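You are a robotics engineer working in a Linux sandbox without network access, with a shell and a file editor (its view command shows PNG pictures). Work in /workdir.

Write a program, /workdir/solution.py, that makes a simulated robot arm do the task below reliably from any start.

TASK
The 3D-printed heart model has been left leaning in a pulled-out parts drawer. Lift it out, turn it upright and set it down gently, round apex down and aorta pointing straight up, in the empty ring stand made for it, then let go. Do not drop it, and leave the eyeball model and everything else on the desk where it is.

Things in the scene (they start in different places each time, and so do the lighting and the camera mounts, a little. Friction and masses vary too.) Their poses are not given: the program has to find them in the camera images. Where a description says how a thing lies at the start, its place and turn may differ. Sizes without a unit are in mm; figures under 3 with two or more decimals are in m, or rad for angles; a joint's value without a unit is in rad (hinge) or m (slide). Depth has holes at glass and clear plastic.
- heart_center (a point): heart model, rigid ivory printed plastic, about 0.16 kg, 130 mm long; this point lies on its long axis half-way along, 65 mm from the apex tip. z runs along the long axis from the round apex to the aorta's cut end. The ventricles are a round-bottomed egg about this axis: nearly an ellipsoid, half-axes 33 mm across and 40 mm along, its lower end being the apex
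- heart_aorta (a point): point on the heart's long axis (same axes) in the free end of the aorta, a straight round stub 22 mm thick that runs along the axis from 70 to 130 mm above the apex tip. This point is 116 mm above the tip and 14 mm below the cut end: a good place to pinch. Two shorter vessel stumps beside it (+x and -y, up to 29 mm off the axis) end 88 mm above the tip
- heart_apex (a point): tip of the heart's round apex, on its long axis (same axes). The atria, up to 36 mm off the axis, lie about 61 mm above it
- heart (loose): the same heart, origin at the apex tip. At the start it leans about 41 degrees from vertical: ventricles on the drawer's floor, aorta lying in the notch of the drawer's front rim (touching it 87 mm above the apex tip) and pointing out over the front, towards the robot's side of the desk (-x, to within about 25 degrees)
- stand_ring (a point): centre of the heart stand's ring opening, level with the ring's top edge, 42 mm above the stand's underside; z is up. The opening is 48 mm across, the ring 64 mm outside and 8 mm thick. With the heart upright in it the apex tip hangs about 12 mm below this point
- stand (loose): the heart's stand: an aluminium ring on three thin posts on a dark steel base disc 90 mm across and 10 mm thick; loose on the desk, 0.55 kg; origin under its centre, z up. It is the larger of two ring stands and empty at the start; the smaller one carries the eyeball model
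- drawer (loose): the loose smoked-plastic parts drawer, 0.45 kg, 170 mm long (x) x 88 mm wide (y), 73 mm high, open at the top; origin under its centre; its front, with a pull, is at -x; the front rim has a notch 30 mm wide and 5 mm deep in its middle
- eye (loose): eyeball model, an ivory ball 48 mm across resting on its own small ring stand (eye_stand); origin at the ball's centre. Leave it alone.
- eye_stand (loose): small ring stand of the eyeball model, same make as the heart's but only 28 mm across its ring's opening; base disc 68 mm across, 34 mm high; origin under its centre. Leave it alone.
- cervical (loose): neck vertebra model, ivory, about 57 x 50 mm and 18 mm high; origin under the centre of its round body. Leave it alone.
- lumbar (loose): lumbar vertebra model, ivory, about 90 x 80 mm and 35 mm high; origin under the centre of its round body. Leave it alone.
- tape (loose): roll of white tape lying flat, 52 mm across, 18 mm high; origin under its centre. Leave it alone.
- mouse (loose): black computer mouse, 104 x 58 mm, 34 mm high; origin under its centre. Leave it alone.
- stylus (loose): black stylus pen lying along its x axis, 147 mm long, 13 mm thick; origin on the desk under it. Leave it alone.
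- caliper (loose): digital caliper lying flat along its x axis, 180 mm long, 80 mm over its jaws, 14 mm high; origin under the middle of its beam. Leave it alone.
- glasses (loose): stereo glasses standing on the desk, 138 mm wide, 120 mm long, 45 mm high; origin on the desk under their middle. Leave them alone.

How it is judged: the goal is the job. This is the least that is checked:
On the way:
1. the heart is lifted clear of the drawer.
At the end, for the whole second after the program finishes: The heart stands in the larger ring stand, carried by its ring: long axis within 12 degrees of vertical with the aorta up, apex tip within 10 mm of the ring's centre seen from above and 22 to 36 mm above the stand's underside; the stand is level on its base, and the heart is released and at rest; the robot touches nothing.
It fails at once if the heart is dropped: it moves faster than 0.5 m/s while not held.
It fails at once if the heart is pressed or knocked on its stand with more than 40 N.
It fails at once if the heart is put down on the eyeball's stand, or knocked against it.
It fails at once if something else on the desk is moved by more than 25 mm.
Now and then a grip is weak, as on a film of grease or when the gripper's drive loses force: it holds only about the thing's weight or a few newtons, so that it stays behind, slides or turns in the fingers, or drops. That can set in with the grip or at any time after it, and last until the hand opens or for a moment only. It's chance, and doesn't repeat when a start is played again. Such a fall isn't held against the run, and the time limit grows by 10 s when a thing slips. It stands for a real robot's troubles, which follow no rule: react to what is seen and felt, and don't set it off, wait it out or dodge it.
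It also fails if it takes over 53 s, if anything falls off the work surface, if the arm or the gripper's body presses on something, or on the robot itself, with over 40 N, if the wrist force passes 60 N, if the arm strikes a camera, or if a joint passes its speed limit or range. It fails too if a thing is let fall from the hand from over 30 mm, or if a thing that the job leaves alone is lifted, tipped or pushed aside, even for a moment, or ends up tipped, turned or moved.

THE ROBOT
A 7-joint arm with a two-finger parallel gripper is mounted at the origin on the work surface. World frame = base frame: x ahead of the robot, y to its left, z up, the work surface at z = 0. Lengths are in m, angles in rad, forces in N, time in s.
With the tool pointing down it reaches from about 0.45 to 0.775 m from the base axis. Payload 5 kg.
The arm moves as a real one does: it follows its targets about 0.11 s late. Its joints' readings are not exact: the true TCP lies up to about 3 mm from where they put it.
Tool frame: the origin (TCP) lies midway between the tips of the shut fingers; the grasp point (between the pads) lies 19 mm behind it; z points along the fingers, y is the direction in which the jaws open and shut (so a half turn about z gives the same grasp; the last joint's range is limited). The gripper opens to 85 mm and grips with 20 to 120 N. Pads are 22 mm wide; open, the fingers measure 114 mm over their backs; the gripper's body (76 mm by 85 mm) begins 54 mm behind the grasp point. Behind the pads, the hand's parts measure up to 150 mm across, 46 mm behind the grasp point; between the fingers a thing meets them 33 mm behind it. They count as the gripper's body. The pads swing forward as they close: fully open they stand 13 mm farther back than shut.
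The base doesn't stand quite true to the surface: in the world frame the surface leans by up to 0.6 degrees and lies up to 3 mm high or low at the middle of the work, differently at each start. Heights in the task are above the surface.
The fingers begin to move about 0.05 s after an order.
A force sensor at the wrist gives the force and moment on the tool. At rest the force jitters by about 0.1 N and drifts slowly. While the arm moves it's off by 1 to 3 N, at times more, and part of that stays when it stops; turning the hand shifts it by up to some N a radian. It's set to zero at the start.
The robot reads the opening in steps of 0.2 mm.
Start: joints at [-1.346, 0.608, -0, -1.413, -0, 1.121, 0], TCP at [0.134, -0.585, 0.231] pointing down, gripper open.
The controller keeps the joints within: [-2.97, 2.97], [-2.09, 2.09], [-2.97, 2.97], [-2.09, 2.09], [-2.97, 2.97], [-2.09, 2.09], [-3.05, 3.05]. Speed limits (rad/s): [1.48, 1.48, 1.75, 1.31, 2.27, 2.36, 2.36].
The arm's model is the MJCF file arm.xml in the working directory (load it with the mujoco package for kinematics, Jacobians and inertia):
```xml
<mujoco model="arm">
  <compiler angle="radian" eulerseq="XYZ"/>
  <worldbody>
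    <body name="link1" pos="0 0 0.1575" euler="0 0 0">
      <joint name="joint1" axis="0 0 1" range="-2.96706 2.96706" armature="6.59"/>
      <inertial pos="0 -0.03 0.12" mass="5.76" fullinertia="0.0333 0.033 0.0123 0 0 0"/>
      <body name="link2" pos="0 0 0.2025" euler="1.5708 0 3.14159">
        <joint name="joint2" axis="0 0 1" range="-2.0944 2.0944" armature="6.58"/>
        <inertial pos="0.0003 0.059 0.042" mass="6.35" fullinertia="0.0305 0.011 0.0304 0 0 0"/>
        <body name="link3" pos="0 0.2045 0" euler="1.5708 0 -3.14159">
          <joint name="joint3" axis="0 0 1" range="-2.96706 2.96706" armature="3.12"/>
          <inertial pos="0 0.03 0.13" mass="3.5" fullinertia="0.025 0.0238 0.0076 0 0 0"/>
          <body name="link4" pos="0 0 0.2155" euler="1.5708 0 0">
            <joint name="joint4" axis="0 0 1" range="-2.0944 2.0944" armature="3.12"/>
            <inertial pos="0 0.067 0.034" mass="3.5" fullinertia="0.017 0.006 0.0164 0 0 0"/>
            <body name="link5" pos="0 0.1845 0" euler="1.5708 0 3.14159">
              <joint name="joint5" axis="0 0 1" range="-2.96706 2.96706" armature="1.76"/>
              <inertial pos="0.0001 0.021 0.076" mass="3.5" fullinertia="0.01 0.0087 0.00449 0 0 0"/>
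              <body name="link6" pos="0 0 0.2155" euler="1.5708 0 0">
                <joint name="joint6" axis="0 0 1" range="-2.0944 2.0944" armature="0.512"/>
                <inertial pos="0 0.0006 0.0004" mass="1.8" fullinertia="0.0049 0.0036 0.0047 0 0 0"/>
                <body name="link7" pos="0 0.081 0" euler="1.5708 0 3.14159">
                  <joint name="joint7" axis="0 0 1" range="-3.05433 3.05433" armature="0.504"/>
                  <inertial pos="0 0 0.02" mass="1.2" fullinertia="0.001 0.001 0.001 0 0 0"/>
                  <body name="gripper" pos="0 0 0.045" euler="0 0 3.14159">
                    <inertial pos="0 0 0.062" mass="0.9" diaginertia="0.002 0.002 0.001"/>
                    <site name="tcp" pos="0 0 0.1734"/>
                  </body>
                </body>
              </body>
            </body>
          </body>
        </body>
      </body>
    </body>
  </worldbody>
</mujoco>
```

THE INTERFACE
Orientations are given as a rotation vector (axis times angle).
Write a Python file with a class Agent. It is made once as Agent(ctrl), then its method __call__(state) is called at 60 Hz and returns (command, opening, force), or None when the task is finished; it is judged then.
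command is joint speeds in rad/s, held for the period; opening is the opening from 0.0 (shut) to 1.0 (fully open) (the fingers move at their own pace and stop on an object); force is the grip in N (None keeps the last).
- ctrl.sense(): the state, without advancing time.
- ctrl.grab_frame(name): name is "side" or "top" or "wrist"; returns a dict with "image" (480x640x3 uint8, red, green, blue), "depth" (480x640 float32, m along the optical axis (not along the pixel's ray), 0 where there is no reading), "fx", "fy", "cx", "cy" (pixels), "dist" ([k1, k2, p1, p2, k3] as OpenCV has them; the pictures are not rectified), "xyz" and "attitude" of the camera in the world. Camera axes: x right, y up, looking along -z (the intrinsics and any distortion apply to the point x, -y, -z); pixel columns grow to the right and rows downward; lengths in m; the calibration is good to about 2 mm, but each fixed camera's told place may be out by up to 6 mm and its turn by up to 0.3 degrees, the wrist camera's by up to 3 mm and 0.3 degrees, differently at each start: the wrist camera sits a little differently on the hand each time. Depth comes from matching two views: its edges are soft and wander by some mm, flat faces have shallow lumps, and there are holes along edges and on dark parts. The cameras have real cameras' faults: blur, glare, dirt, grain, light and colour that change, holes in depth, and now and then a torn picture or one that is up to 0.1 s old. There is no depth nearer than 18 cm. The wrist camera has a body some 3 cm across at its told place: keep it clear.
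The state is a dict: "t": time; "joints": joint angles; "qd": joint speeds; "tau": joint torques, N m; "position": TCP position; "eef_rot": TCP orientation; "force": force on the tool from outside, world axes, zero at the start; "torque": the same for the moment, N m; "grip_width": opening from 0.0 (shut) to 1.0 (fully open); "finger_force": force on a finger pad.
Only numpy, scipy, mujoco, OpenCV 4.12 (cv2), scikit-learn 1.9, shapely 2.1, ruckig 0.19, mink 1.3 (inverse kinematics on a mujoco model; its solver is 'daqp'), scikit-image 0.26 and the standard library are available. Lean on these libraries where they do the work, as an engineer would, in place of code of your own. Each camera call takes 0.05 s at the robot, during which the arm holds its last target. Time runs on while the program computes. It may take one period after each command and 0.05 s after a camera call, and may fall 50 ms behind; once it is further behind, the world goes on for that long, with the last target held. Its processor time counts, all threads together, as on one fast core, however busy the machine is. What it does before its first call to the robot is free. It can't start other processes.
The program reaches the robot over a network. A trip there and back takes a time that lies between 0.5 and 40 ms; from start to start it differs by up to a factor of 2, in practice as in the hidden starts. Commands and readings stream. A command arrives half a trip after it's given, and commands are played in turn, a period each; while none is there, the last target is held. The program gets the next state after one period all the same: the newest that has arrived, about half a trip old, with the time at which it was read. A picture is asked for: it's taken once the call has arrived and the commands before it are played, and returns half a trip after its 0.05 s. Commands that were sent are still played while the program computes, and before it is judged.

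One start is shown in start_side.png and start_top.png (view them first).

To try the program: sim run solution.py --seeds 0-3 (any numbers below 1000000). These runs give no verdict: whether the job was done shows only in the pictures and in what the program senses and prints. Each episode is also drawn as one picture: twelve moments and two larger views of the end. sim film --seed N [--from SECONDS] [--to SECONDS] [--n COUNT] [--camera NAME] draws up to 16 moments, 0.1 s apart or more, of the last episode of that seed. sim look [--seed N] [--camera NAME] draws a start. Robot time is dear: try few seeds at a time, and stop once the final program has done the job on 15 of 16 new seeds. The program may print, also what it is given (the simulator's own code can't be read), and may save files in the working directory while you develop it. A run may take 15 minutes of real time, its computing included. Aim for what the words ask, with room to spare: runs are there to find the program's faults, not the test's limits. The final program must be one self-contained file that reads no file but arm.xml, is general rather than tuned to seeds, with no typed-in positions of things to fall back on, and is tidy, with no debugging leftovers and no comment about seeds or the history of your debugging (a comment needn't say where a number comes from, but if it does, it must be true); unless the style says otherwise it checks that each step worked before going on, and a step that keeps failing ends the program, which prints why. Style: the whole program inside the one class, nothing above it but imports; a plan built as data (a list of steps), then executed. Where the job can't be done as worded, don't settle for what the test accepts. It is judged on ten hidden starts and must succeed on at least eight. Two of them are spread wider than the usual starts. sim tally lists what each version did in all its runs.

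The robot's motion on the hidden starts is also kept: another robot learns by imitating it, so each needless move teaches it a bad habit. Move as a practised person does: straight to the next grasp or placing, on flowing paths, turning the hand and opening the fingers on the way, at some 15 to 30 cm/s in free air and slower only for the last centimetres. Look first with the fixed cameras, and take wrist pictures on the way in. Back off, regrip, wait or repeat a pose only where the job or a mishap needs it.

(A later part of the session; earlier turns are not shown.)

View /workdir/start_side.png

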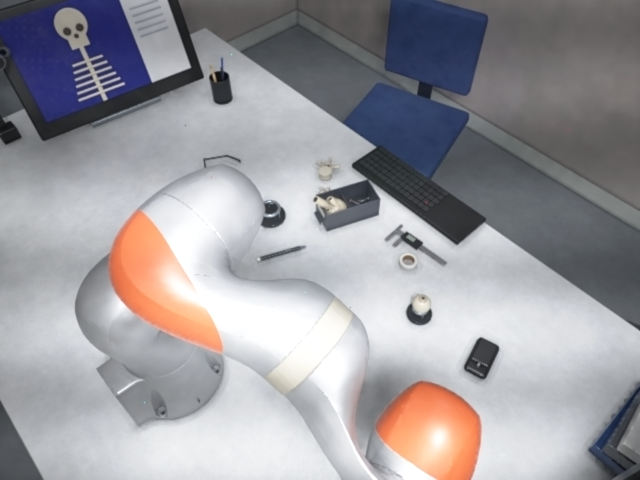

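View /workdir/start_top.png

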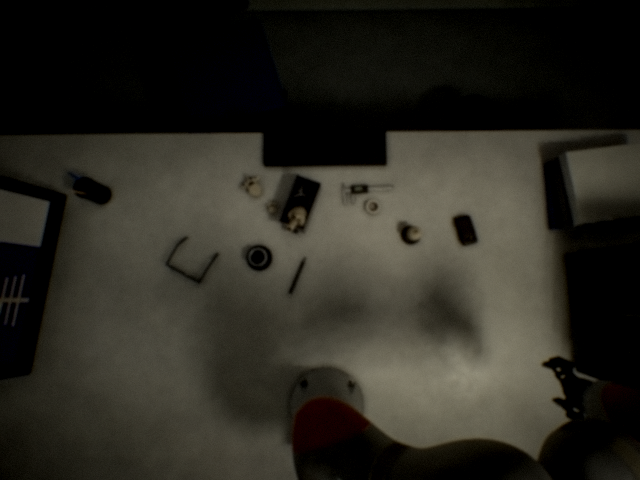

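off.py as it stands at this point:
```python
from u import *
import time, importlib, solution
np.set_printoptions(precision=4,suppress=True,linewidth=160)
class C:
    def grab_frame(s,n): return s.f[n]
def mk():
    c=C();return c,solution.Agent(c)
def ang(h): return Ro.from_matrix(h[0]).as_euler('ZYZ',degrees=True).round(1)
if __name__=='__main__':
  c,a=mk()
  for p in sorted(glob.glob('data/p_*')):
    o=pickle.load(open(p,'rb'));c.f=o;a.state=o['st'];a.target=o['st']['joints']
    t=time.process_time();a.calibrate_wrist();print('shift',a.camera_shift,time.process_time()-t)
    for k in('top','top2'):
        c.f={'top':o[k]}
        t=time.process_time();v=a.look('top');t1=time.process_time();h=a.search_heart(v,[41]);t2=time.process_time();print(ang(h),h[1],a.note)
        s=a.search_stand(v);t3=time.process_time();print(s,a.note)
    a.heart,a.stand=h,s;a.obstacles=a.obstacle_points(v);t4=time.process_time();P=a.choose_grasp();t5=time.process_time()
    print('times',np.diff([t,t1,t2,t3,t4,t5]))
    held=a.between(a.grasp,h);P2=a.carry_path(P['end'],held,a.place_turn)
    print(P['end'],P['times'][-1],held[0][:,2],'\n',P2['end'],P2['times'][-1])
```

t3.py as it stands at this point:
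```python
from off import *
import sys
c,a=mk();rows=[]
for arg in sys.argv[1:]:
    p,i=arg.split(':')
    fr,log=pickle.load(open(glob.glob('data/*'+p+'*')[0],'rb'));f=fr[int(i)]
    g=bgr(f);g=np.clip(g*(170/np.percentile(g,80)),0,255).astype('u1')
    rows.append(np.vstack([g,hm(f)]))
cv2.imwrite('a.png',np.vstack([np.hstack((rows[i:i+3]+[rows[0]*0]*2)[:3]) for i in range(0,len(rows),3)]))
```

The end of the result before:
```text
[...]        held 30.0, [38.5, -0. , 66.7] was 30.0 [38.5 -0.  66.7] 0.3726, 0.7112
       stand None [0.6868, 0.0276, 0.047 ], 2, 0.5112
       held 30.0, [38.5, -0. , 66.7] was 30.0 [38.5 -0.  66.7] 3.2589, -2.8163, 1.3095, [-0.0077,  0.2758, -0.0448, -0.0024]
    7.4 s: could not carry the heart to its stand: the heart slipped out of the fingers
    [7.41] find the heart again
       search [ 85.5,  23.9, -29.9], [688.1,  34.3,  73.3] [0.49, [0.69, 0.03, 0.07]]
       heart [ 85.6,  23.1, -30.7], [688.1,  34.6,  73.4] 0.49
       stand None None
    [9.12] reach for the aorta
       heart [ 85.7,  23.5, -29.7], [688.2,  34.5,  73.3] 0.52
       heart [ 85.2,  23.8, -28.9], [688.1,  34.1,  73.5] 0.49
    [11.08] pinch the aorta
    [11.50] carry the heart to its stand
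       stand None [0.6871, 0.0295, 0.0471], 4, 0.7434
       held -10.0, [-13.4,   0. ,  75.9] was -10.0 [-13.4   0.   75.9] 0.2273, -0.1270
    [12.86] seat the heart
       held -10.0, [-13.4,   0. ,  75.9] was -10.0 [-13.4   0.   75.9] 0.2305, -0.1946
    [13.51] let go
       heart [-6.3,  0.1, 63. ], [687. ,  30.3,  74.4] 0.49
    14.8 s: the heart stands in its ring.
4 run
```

```bash
cd /workdir; cat > t8.py <<'E'
from off import *
import sys
np.set_printoptions(precision=2,suppress=True,linewidth=160)
c,a=mk()
for k in sys.argv[1:]:
    fr,log=pickle.load(open(glob.glob('data/*'+k+'*')[0],'rb'));print([(i,f['step'][:4]) for i,f in enumerate(fr)])
    for st,q,step in log:
        if np.linalg.norm(st['force'])>7: h=a.hand(st['joints']);print(step[:4],'%.2f'%st['t'],h[1]*1000,h[0][2],st['force'],h[0].T@st['force'],h[0].T@st['torque'],'%.1f %.1f'%(st['grip_width']*85,st['finger_force']))
E
python t8.py 698007 698045 | cut -c1-400; python t3.py 698007:5 698007:7 698007:11 698007:13 698007:15 698045:7
```

View /workdir/a.png

```text
[(0, 'surv'), (1, 'surv'), (2, 'reac'), (3, 'reac'), (4, 'find'), (5, 'find'), (6, 'reac'), (7, 'reac'), (8, 'find'), (9, 'find'), (10, 'reac'), (11, 'reac'), (12, 'find'), (13, 'find'), (14, 'reac'), (15, 'reac'), (16, 'find'), (17, 'find'), (18, 'reac'), (19, 'reac'), (20, 'end'), (21, 'end')]
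reac 13.65 [ 520.39 -342.74   63.01] [-0.82  0.   -0.57] [-0.57 -3.39  7.79] [-4.49 -0.52 -7.22] [-0.1  -0.01  0.13] 50.9 4.3
reac 13.67 [ 520.53 -342.18   62.57] [-0.82  0.   -0.57] [-0.74 -2.87 16.15] [-11.62  -0.2  -11.6 ] [-0.28 -1.48  0.33] 50.9 8.3
reac 13.68 [ 520.7  -341.64   62.27] [-0.82 -0.   -0.57] [-0.94 -3.71 21.11] [-15.22  -0.27 -15.11] [-0.33 -2.13  0.43] 50.9 10.8
reac 13.70 [ 520.83 -341.28   62.19] [-0.82 -0.   -0.57] [ 0.55 -1.21 20.07] [-15.98  -0.9  -12.18] [-0.34 -2.29  0.44] 50.9 11.0
reac 13.72 [ 520.82 -341.26   62.37] [-0.82  0.   -0.57] [ 0.59 -0.11 16.42] [-13.58  -0.6   -9.23] [-0.31 -1.74  0.37] 50.9 8.8
reac 13.73 [ 520.81 -341.49   62.67] [-0.82  0.   -0.57] [ 1.41  3.35 12.34] [-12.23  -0.29  -4.  ] [-0.16 -1.57  0.32] 50.9 6.4
find 13.75 [ 520.72 -341.86   63.02] [-0.82  0.   -0.57] [1.25 3.87 8.77] [-9.53  0.03 -1.62] [-0.18 -0.97  0.26] 50.9 4.4
reac 16.56 [ 534.04 -310.02  224.98] [-0.2   0.   -0.98] [-2.27 -6.41 -3.47] [7.33 0.56 2.07] [-0.03  0.53  0.01] 50.9 0.0
reac 16.93 [ 521.35 -349.38  176.82] [-0.52  0.   -0.85] [-1.79 -5.4  -4.78] [7.34 0.05 1.12] [-0.03  0.92 -0.  ] 50.9 0.0
reac 16.95 [ 520.76 -350.53  174.9 ] [-0.53  0.   -0.85] [-2.71 -4.06 -5.14] [6.7  1.33 1.9 ] [-0.08  0.9   0.03] 50.9 0.0
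reac 18.03 [ 522.08 -341.28   63.29] [-0.59  0.   -0.81] [-1.23 -3.19 22.  ] [-10.13   0.24 -19.83] [-0.63 -1.46  0.31] 50.9 11.8
reac 18.05 [ 522.22 -340.88   62.84] [-0.59  0.   -0.81] [-2.36 -5.85 38.  ] [-17.18   0.54 -34.47] [-1.19 -2.62  0.49] 51.1 19.2
reac 18.07 [ 522.41 -340.55   62.58] [-0.59 -0.   -0.81] [-3.04 -6.85 47.29] [-21.7    0.9  -42.67] [-1.53 -3.51  0.63] 51.1 23.8
reac 18.08 [ 522.57 -340.35   62.55] [-0.59 -0.   -0.81] [-2.12 -5.23 45.35] [-22.06   0.48 -40.02] [-1.43 -3.58  0.63] 51.1 23.6
reac 18.10 [ 522.58 -340.39   62.76] [-0.59 -0.   -0.81] [-1.93 -3.4  35.54] [-17.77   0.84 -31.02] [-1.2  -2.71  0.5 ] 51.1 18.2
reac 18.12 [ 522.51 -340.63   63.07] [-0.59 -0.   -0.81] [-0.61  0.81 24.41] [-14.81   0.81 -19.42] [-0.75 -2.35  0.44] 51.1 12.3
find 18.13 [ 522.45 -340.85   63.41] [-0.59 -0.   -0.81] [ 1.22  4.41 15.1 ] [-12.56   0.13  -9.54] [-0.33 -1.82  0.35] 50.9 7.3
find 18.15 [ 522.38 -341.08   63.7 ] [-0.59 -0.   -0.81] [0.59 2.27 8.59] [-6.93  0.1  -5.59] [-0.19 -0.7   0.18] 50.9 4.0
reac 22.03 [ 552.23 -361.83   61.71] [-0.24  0.   -0.97] [-0.27 -1.92 10.88] [ -0.9    0.67 -10.99] [-0.51  0.22  0.03] 50.9 6.2
reac 22.05 [ 552.24 -361.77   61.03] [-0.24 -0.   -0.97] [-1.05 -4.04 25.89] [ -2.71   1.87 -26.02] [-1.27 -0.15  0.09] 50.9 13.6
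reac 22.07 [ 552.28 -361.76   60.54] [-0.24 -0.   -0.97] [-2.36 -4.84 39.09] [ -5.44   3.32 -38.94] [-2.02 -0.69  0.19] 51.1 20.1
reac 22.08 [ 552.3  -361.81   60.4 ] [-0.24 -0.   -0.97] [-2.79 -4.94 38.83] [ -5.35   3.77 -38.69] [-2.09 -0.75  0.2 ] 51.1 20.8
reac 22.10 [ 552.24 -361.88   60.62] [-0.24 -0.   -0.97] [-2.31 -3.65 28.13] [ -3.87   3.03 -28.03] [-1.55 -0.47  0.15] 51.1 14.7
reac 22.12 [ 552.22 -361.98   61.04] [-0.24  0.   -0.97] [-1.72 -2.68 17.13] [ -1.99   2.24 -17.16] [-1.   -0.14  0.08] 51.1 8.7
find 22.13 [ 552.21 -362.04   61.51] [-0.24 -0.   -0.97] [-1.47 -2.01  9.56] [-0.73  1.86 -9.67] [-0.61  0.09  0.05] 51.1 4.7
reac 26.01 [ 552.34 -361.75   61.29] [-0.24  0.   -0.97] [-0.59 -3.19 18.79] [ -1.64   1.26 -18.95] [-0.92  0.1   0.04] 50.9 10.0
reac 26.02 [ 552.37 -361.73   60.7 ] [-0.24 -0.   -0.97] [-2.08 -4.56 33.49] [ -4.19   2.99 -33.47] [-1.71 -0.41  0.13] 51.1 17.1
reac 26.04 [ 552.41 -361.74   60.28] [-0.24 -0.   -0.97] [-2.92 -4.81 46.64] [ -7.29   3.86 -46.25] [-1.75 -0.85  0.19] 51.1 22.5
reac 26.06 [ 552.57 -361.8    60.19] [-0.24 -0.   -0.97] [ 1.91 -4.35 45.73] [ -6.49  -0.97 -45.51] [-1.27 -0.87  0.16] 51.1 22.4
reac 26.07 [ 552.65 -361.83   60.44] [-0.24 -0.   -0.97] [ 0.84 -3.44 33.86] [ -4.72  -0.11 -33.72] [-1.08 -0.56  0.12] 51.1 16.2
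reac 26.09 [ 552.66 -361.92   60.84] [-0.24 -0.   -0.97] [ 1.6  -3.06 21.32] [ -1.9   -0.93 -21.49] [-0.47 -0.05  0.04] 51.1 10.2
reac 26.11 [ 552.66 -361.98   61.26] [-0.24 -0.   -0.97] [ 2.56 -2.47 12.32] [ -0.1   -1.99 -12.67] [-0.01  0.28 -0.  ] 50.9 6.0
[(0, 'surv'), (1, 'surv'), (2, 'reac'), (3, 'reac'), (4, 'find'), (5, 'find'), (6, 'reac'), (7, 'reac'), (8, 'carr'), (9, 'carr'), (10, 'seat'), (11, 'let '), (12, 'end'), (13, 'end')]
pinc 15.18 [ 481.41 -247.66   27.85] [-0.55 -0.   -0.84] [-2.21  0.11  6.92] [-2.2   1.1  -6.84] [-0.01  0.27 -0.04] 50.9 3.4
pinc 15.20 [ 481.44 -247.64   27.83] [-0.55 -0.   -0.83] [-2.38  0.18  7.05] [-2.17  1.24 -7.01] [-0.01  0.26 -0.04] 50.9 3.5
pinc 15.22 [ 481.46 -247.64   27.83] [-0.55 -0.   -0.83] [-2.44  0.14  7.26] [-2.23  1.23 -7.23] [-0.03  0.23 -0.06] 50.9 3.6
pinc 15.23 [ 481.47 -247.63   27.82] [-0.55 -0.   -0.83] [-2.65  0.15  7.51] [-2.22  1.33 -7.54] [-0.03  0.23 -0.05] 50.9 3.7
pinc 15.25 [ 481.49 -247.62   27.82] [-0.55 -0.   -0.83] [-2.62  0.3   7.66] [-2.38  1.45 -7.61] [-0.02  0.21 -0.05] 50.9 3.8
pinc 15.27 [ 481.5  -247.61   27.82] [-0.55 -0.   -0.83] [-2.68  0.21  7.77] [-2.36  1.4  -7.75] [-0.04  0.2  -0.05] 50.9 3.8
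pinc 15.28 [ 481.5  -247.61   27.81] [-0.55 -0.   -0.83] [-2.75  0.34  7.76] [-2.35  1.55 -7.75] [-0.06  0.21 -0.06] 50.9 3.9
pinc 15.30 [ 481.51 -247.62   27.81] [-0.55 -0.   -0.83] [-1.89 -1.82  9.15] [-2.95 -0.77 -9.02] [ 0.66 -0.05 -0.12] 50.5 5.1
pinc 15.32 [ 481.57 -247.74   27.85] [-0.55 -0.   -0.83] [ 1.86 -4.62 14.77] [ -7.77  -4.97 -12.57] [ 1.36 -1.01 -0.3 ] 48.7 7.6
pinc 15.33 [ 481.71 -247.87   27.97] [-0.55 -0.   -0.83] [ 1.77 -4.85 20.55] [-10.8   -5.15 -17.49] [ 1.61 -1.59 -0.36] 46.4 10.5
pinc 15.35 [ 481.88 -247.98   28.11] [-0.55 -0.   -0.83] [ 2.39 -5.98 25.48] [-13.56  -6.44 -21.58] [ 1.99 -2.12 -0.42] 44.0 12.8
pinc 15.37 [ 482.05 -248.09   28.27] [-0.55 -0.   -0.83] [ 3.02 -6.63 29.65] [-16.07  -7.32 -24.9 ] [ 2.25 -2.57 -0.47] 41.6 14.8
pinc 15.38 [ 482.21 -248.19   28.42] [-0.55 -0.   -0.83] [ 3.35 -7.53 33.22] [-17.95  -8.29 -27.94] [ 2.49 -2.97 -0.49] 39.2 16.6
pinc 15.40 [ 482.36 -248.29   28.57] [-0.55 -0.   -0.83] [ 3.68 -8.44 36.45] [-19.64  -9.26 -30.69] [ 2.68 -3.35 -0.53] 36.7 18.1
pinc 15.42 [ 482.49 -248.37   28.7 ] [-0.55 -0.   -0.83] [ 4.13 -9.03 39.03] [-21.18 -10.01 -32.77] [ 2.84 -3.67 -0.53] 34.3 19.4
pinc 15.43 [ 482.62 -248.44   28.83] [-0.55 -0.   -0.83] [ 3.92 -9.4  41.54] [-22.27 -10.26 -35.05] [ 2.84 -3.94 -0.53] 31.7 21.0
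pinc 15.45 [ 482.73 -248.49   28.94] [-0.55 -0.   -0.83] [ 4.9  -9.74 43.71] [-24.08 -11.01 -36.44] [ 3.03 -4.22 -0.51] 29.3 21.6
pinc 15.47 [ 482.83 -248.53   29.04] [-0.55 -0.   -0.83] [ 4.55 -9.25 46.49] [-25.54 -10.43 -38.81] [ 3.13 -4.82 -0.68] 26.8 25.6
pinc 15.48 [ 482.95 -248.49   29.17] [-0.55 -0.   -0.83] [ 6.16 -5.12 48.48] [-29.41  -7.48 -38.65] [ 2.21 -5.47 -0.76] 24.3 27.4
pinc 15.50 [ 483.06 -248.35   29.27] [-0.55 -0.   -0.83] [ 2.23 -2.08 48.3 ] [-27.55  -2.99 -39.67] [ 1.11 -4.95 -0.83] 21.9 47.5
pinc 15.52 [ 483.09 -248.13   29.33] [-0.55 -0.   -0.83] [ 5.43 -3.71 48.67] [-29.53  -5.88 -38.8 ] [ 1.95 -5.02 -0.35] 20.6 76.3
pinc 15.53 [ 483.11 -248.05   29.36] [-0.55 -0.   -0.83] [ 1.19 -3.89 49.72] [-26.91  -4.12 -41.81] [ 1.7  -4.89 -0.43] 20.6 77.6
pinc 15.55 [ 483.09 -248.02   29.35] [-0.55 -0.   -0.83] [ 1.98 -4.1  49.22] [-27.14  -4.66 -41.05] [ 1.8  -4.92 -0.45] 20.6 76.9
pinc 15.57 [ 483.08 -248.01   29.35] [-0.55 -0.   -0.83] [ 2.39 -4.32 49.01] [-27.24  -5.04 -40.74] [ 1.82 -4.95 -0.44] 20.6 76.9
pinc 15.58 [ 483.08 -248.01   29.35] [-0.55 -0.   -0.83] [ 2.52 -4.3  49.07] [-27.38  -5.08 -40.71] [ 1.81 -4.95 -0.44] 20.6 76.8
carr 15.60 [ 483.08 -248.01   29.36] [-0.55 -0.   -0.83] [ 2.46 -4.26 48.91] [-27.26  -5.02 -40.6 ] [ 1.81 -4.96 -0.44] 20.6 76.8
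carr 15.62 [ 483.08 -248.01   29.36] [-0.55 -0.   -0.83] [ 2.56 -4.25 48.95] [-27.36  -5.05 -40.58] [ 1.8  -4.94 -0.44] 20.6 76.8
carr 15.63 [ 483.08 -248.01   29.36] [-0.55 -0.   -0.83] [ 2.57 -4.3  48.93] [-27.34  -5.1  -40.56] [ 1.81 -4.96 -0.45] 20.6 76.8
carr 15.65 [ 483.08 -248.01   29.36] [-0.55 -0.   -0.83] [ 2.5  -4.29 48.79] [-27.21  -5.06 -40.49] [ 1.82 -4.96 -0.46] 20.6 76.7
carr 15.67 [ 483.08 -248.01   29.36] [-0.55 -0.   -0.83] [ 2.57 -4.26 48.81] [-27.28  -5.07 -40.47] [ 1.82 -4.95 -0.45] 20.6 76.7
carr 15.68 [ 483.08 -248.01   29.36] [-0.55 -0.   -0.83] [ 2.68 -4.41 48.47] [-27.12  -5.25 -40.16] [ 1.82 -4.92 -0.44] 20.6 76.6
carr 15.70 [ 483.08 -248.01   29.37] [-0.55 -0.   -0.83] [ 2.82 -4.28 48.09] [-27.06  -5.19 -39.75] [ 1.81 -4.92 -0.45] 20.6 76.4
carr 15.72 [ 483.07 -248.01   29.38] [-0.55 -0.   -0.83] [ 3.11 -4.29 47.22] [-26.79  -5.32 -38.88] [ 1.83 -4.85 -0.44] 20.6 76.1
carr 15.73 [ 483.06 -248.     29.41] [-0.55 -0.   -0.83] [ 3.68 -4.15 45.88] [-26.53  -5.46 -37.44] [ 1.86 -4.81 -0.43] 20.4 75.5
carr 15.75 [ 483.04 -248.     29.45] [-0.55 -0.   -0.83] [ 4.34 -4.18 43.78] [-25.84  -5.78 -35.38] [ 1.9  -4.68 -0.42] 20.4 74.5
carr 15.77 [ 483.02 -247.99   29.51] [-0.55 -0.   -0.83] [ 4.14 -3.   41.4 ] [-24.82  -4.64 -33.2 ] [ 1.65 -4.48 -0.4 ] 20.4 74.2
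carr 15.78 [ 482.98 -247.95   29.59] [-0.55 -0.   -0.83] [ 5.84 -3.15 37.14] [-23.68  -5.53 -28.85] [ 1.74 -4.22 -0.39] 20.4 71.9
carr 15.80 [ 482.92 -247.95   29.71] [-0.55 -0.   -0.83] [ 7.64 -3.33 32.05] [-22.13  -6.49 -23.77] [ 1.85 -3.92 -0.39] 20.4 69.4
carr 15.82 [ 482.83 -247.98   29.84] [-0.55 -0.   -0.83] [ 6.69 -3.12 27.23] [-18.84  -5.86 -20.18] [ 1.64 -3.27 -0.35] 20.4 67.5
carr 15.83 [ 482.72 -247.95   30.03] [-0.55 -0.   -0.83] [ 5.86 -2.55 21.55] [-15.29  -4.96 -15.71] [ 1.34 -2.47 -0.29] 20.4 65.3
carr 15.85 [ 482.58 -247.91   30.25] [-0.55 -0.   -0.83] [ 4.54 -1.5  15.06] [-11.12  -3.41 -10.7 ] [ 0.92 -1.58 -0.22] 20.4 63.2
carr 15.87 [ 482.38 -247.86   30.51] [-0.55 -0.   -0.83] [ 3.36 -0.49  7.92] [-6.68 -1.97 -5.07] [ 0.63 -0.66 -0.17] 20.4 60.5
let  19.87 [ 524.09 -287.75  144.4 ] [ 0.86 -0.   -0.5 ] [-0.23  0.65  7.78] [ 6.68  0.69 -3.99] [-0.16  0.31 -0.09] 20.4 58.5
let  19.88 [ 524.08 -287.78  144.4 ] [ 0.86 -0.   -0.5 ] [-0.32  0.73  7.86] [ 6.77  0.79 -3.99] [-0.18  0.3  -0.08] 20.4 58.5
let  19.90 [ 524.07 -287.8   144.4 ] [ 0.86 -0.   -0.5 ] [-0.29  0.76  7.77] [ 6.67  0.81 -3.98] [-0.18  0.32 -0.08] 20.4 58.5
```

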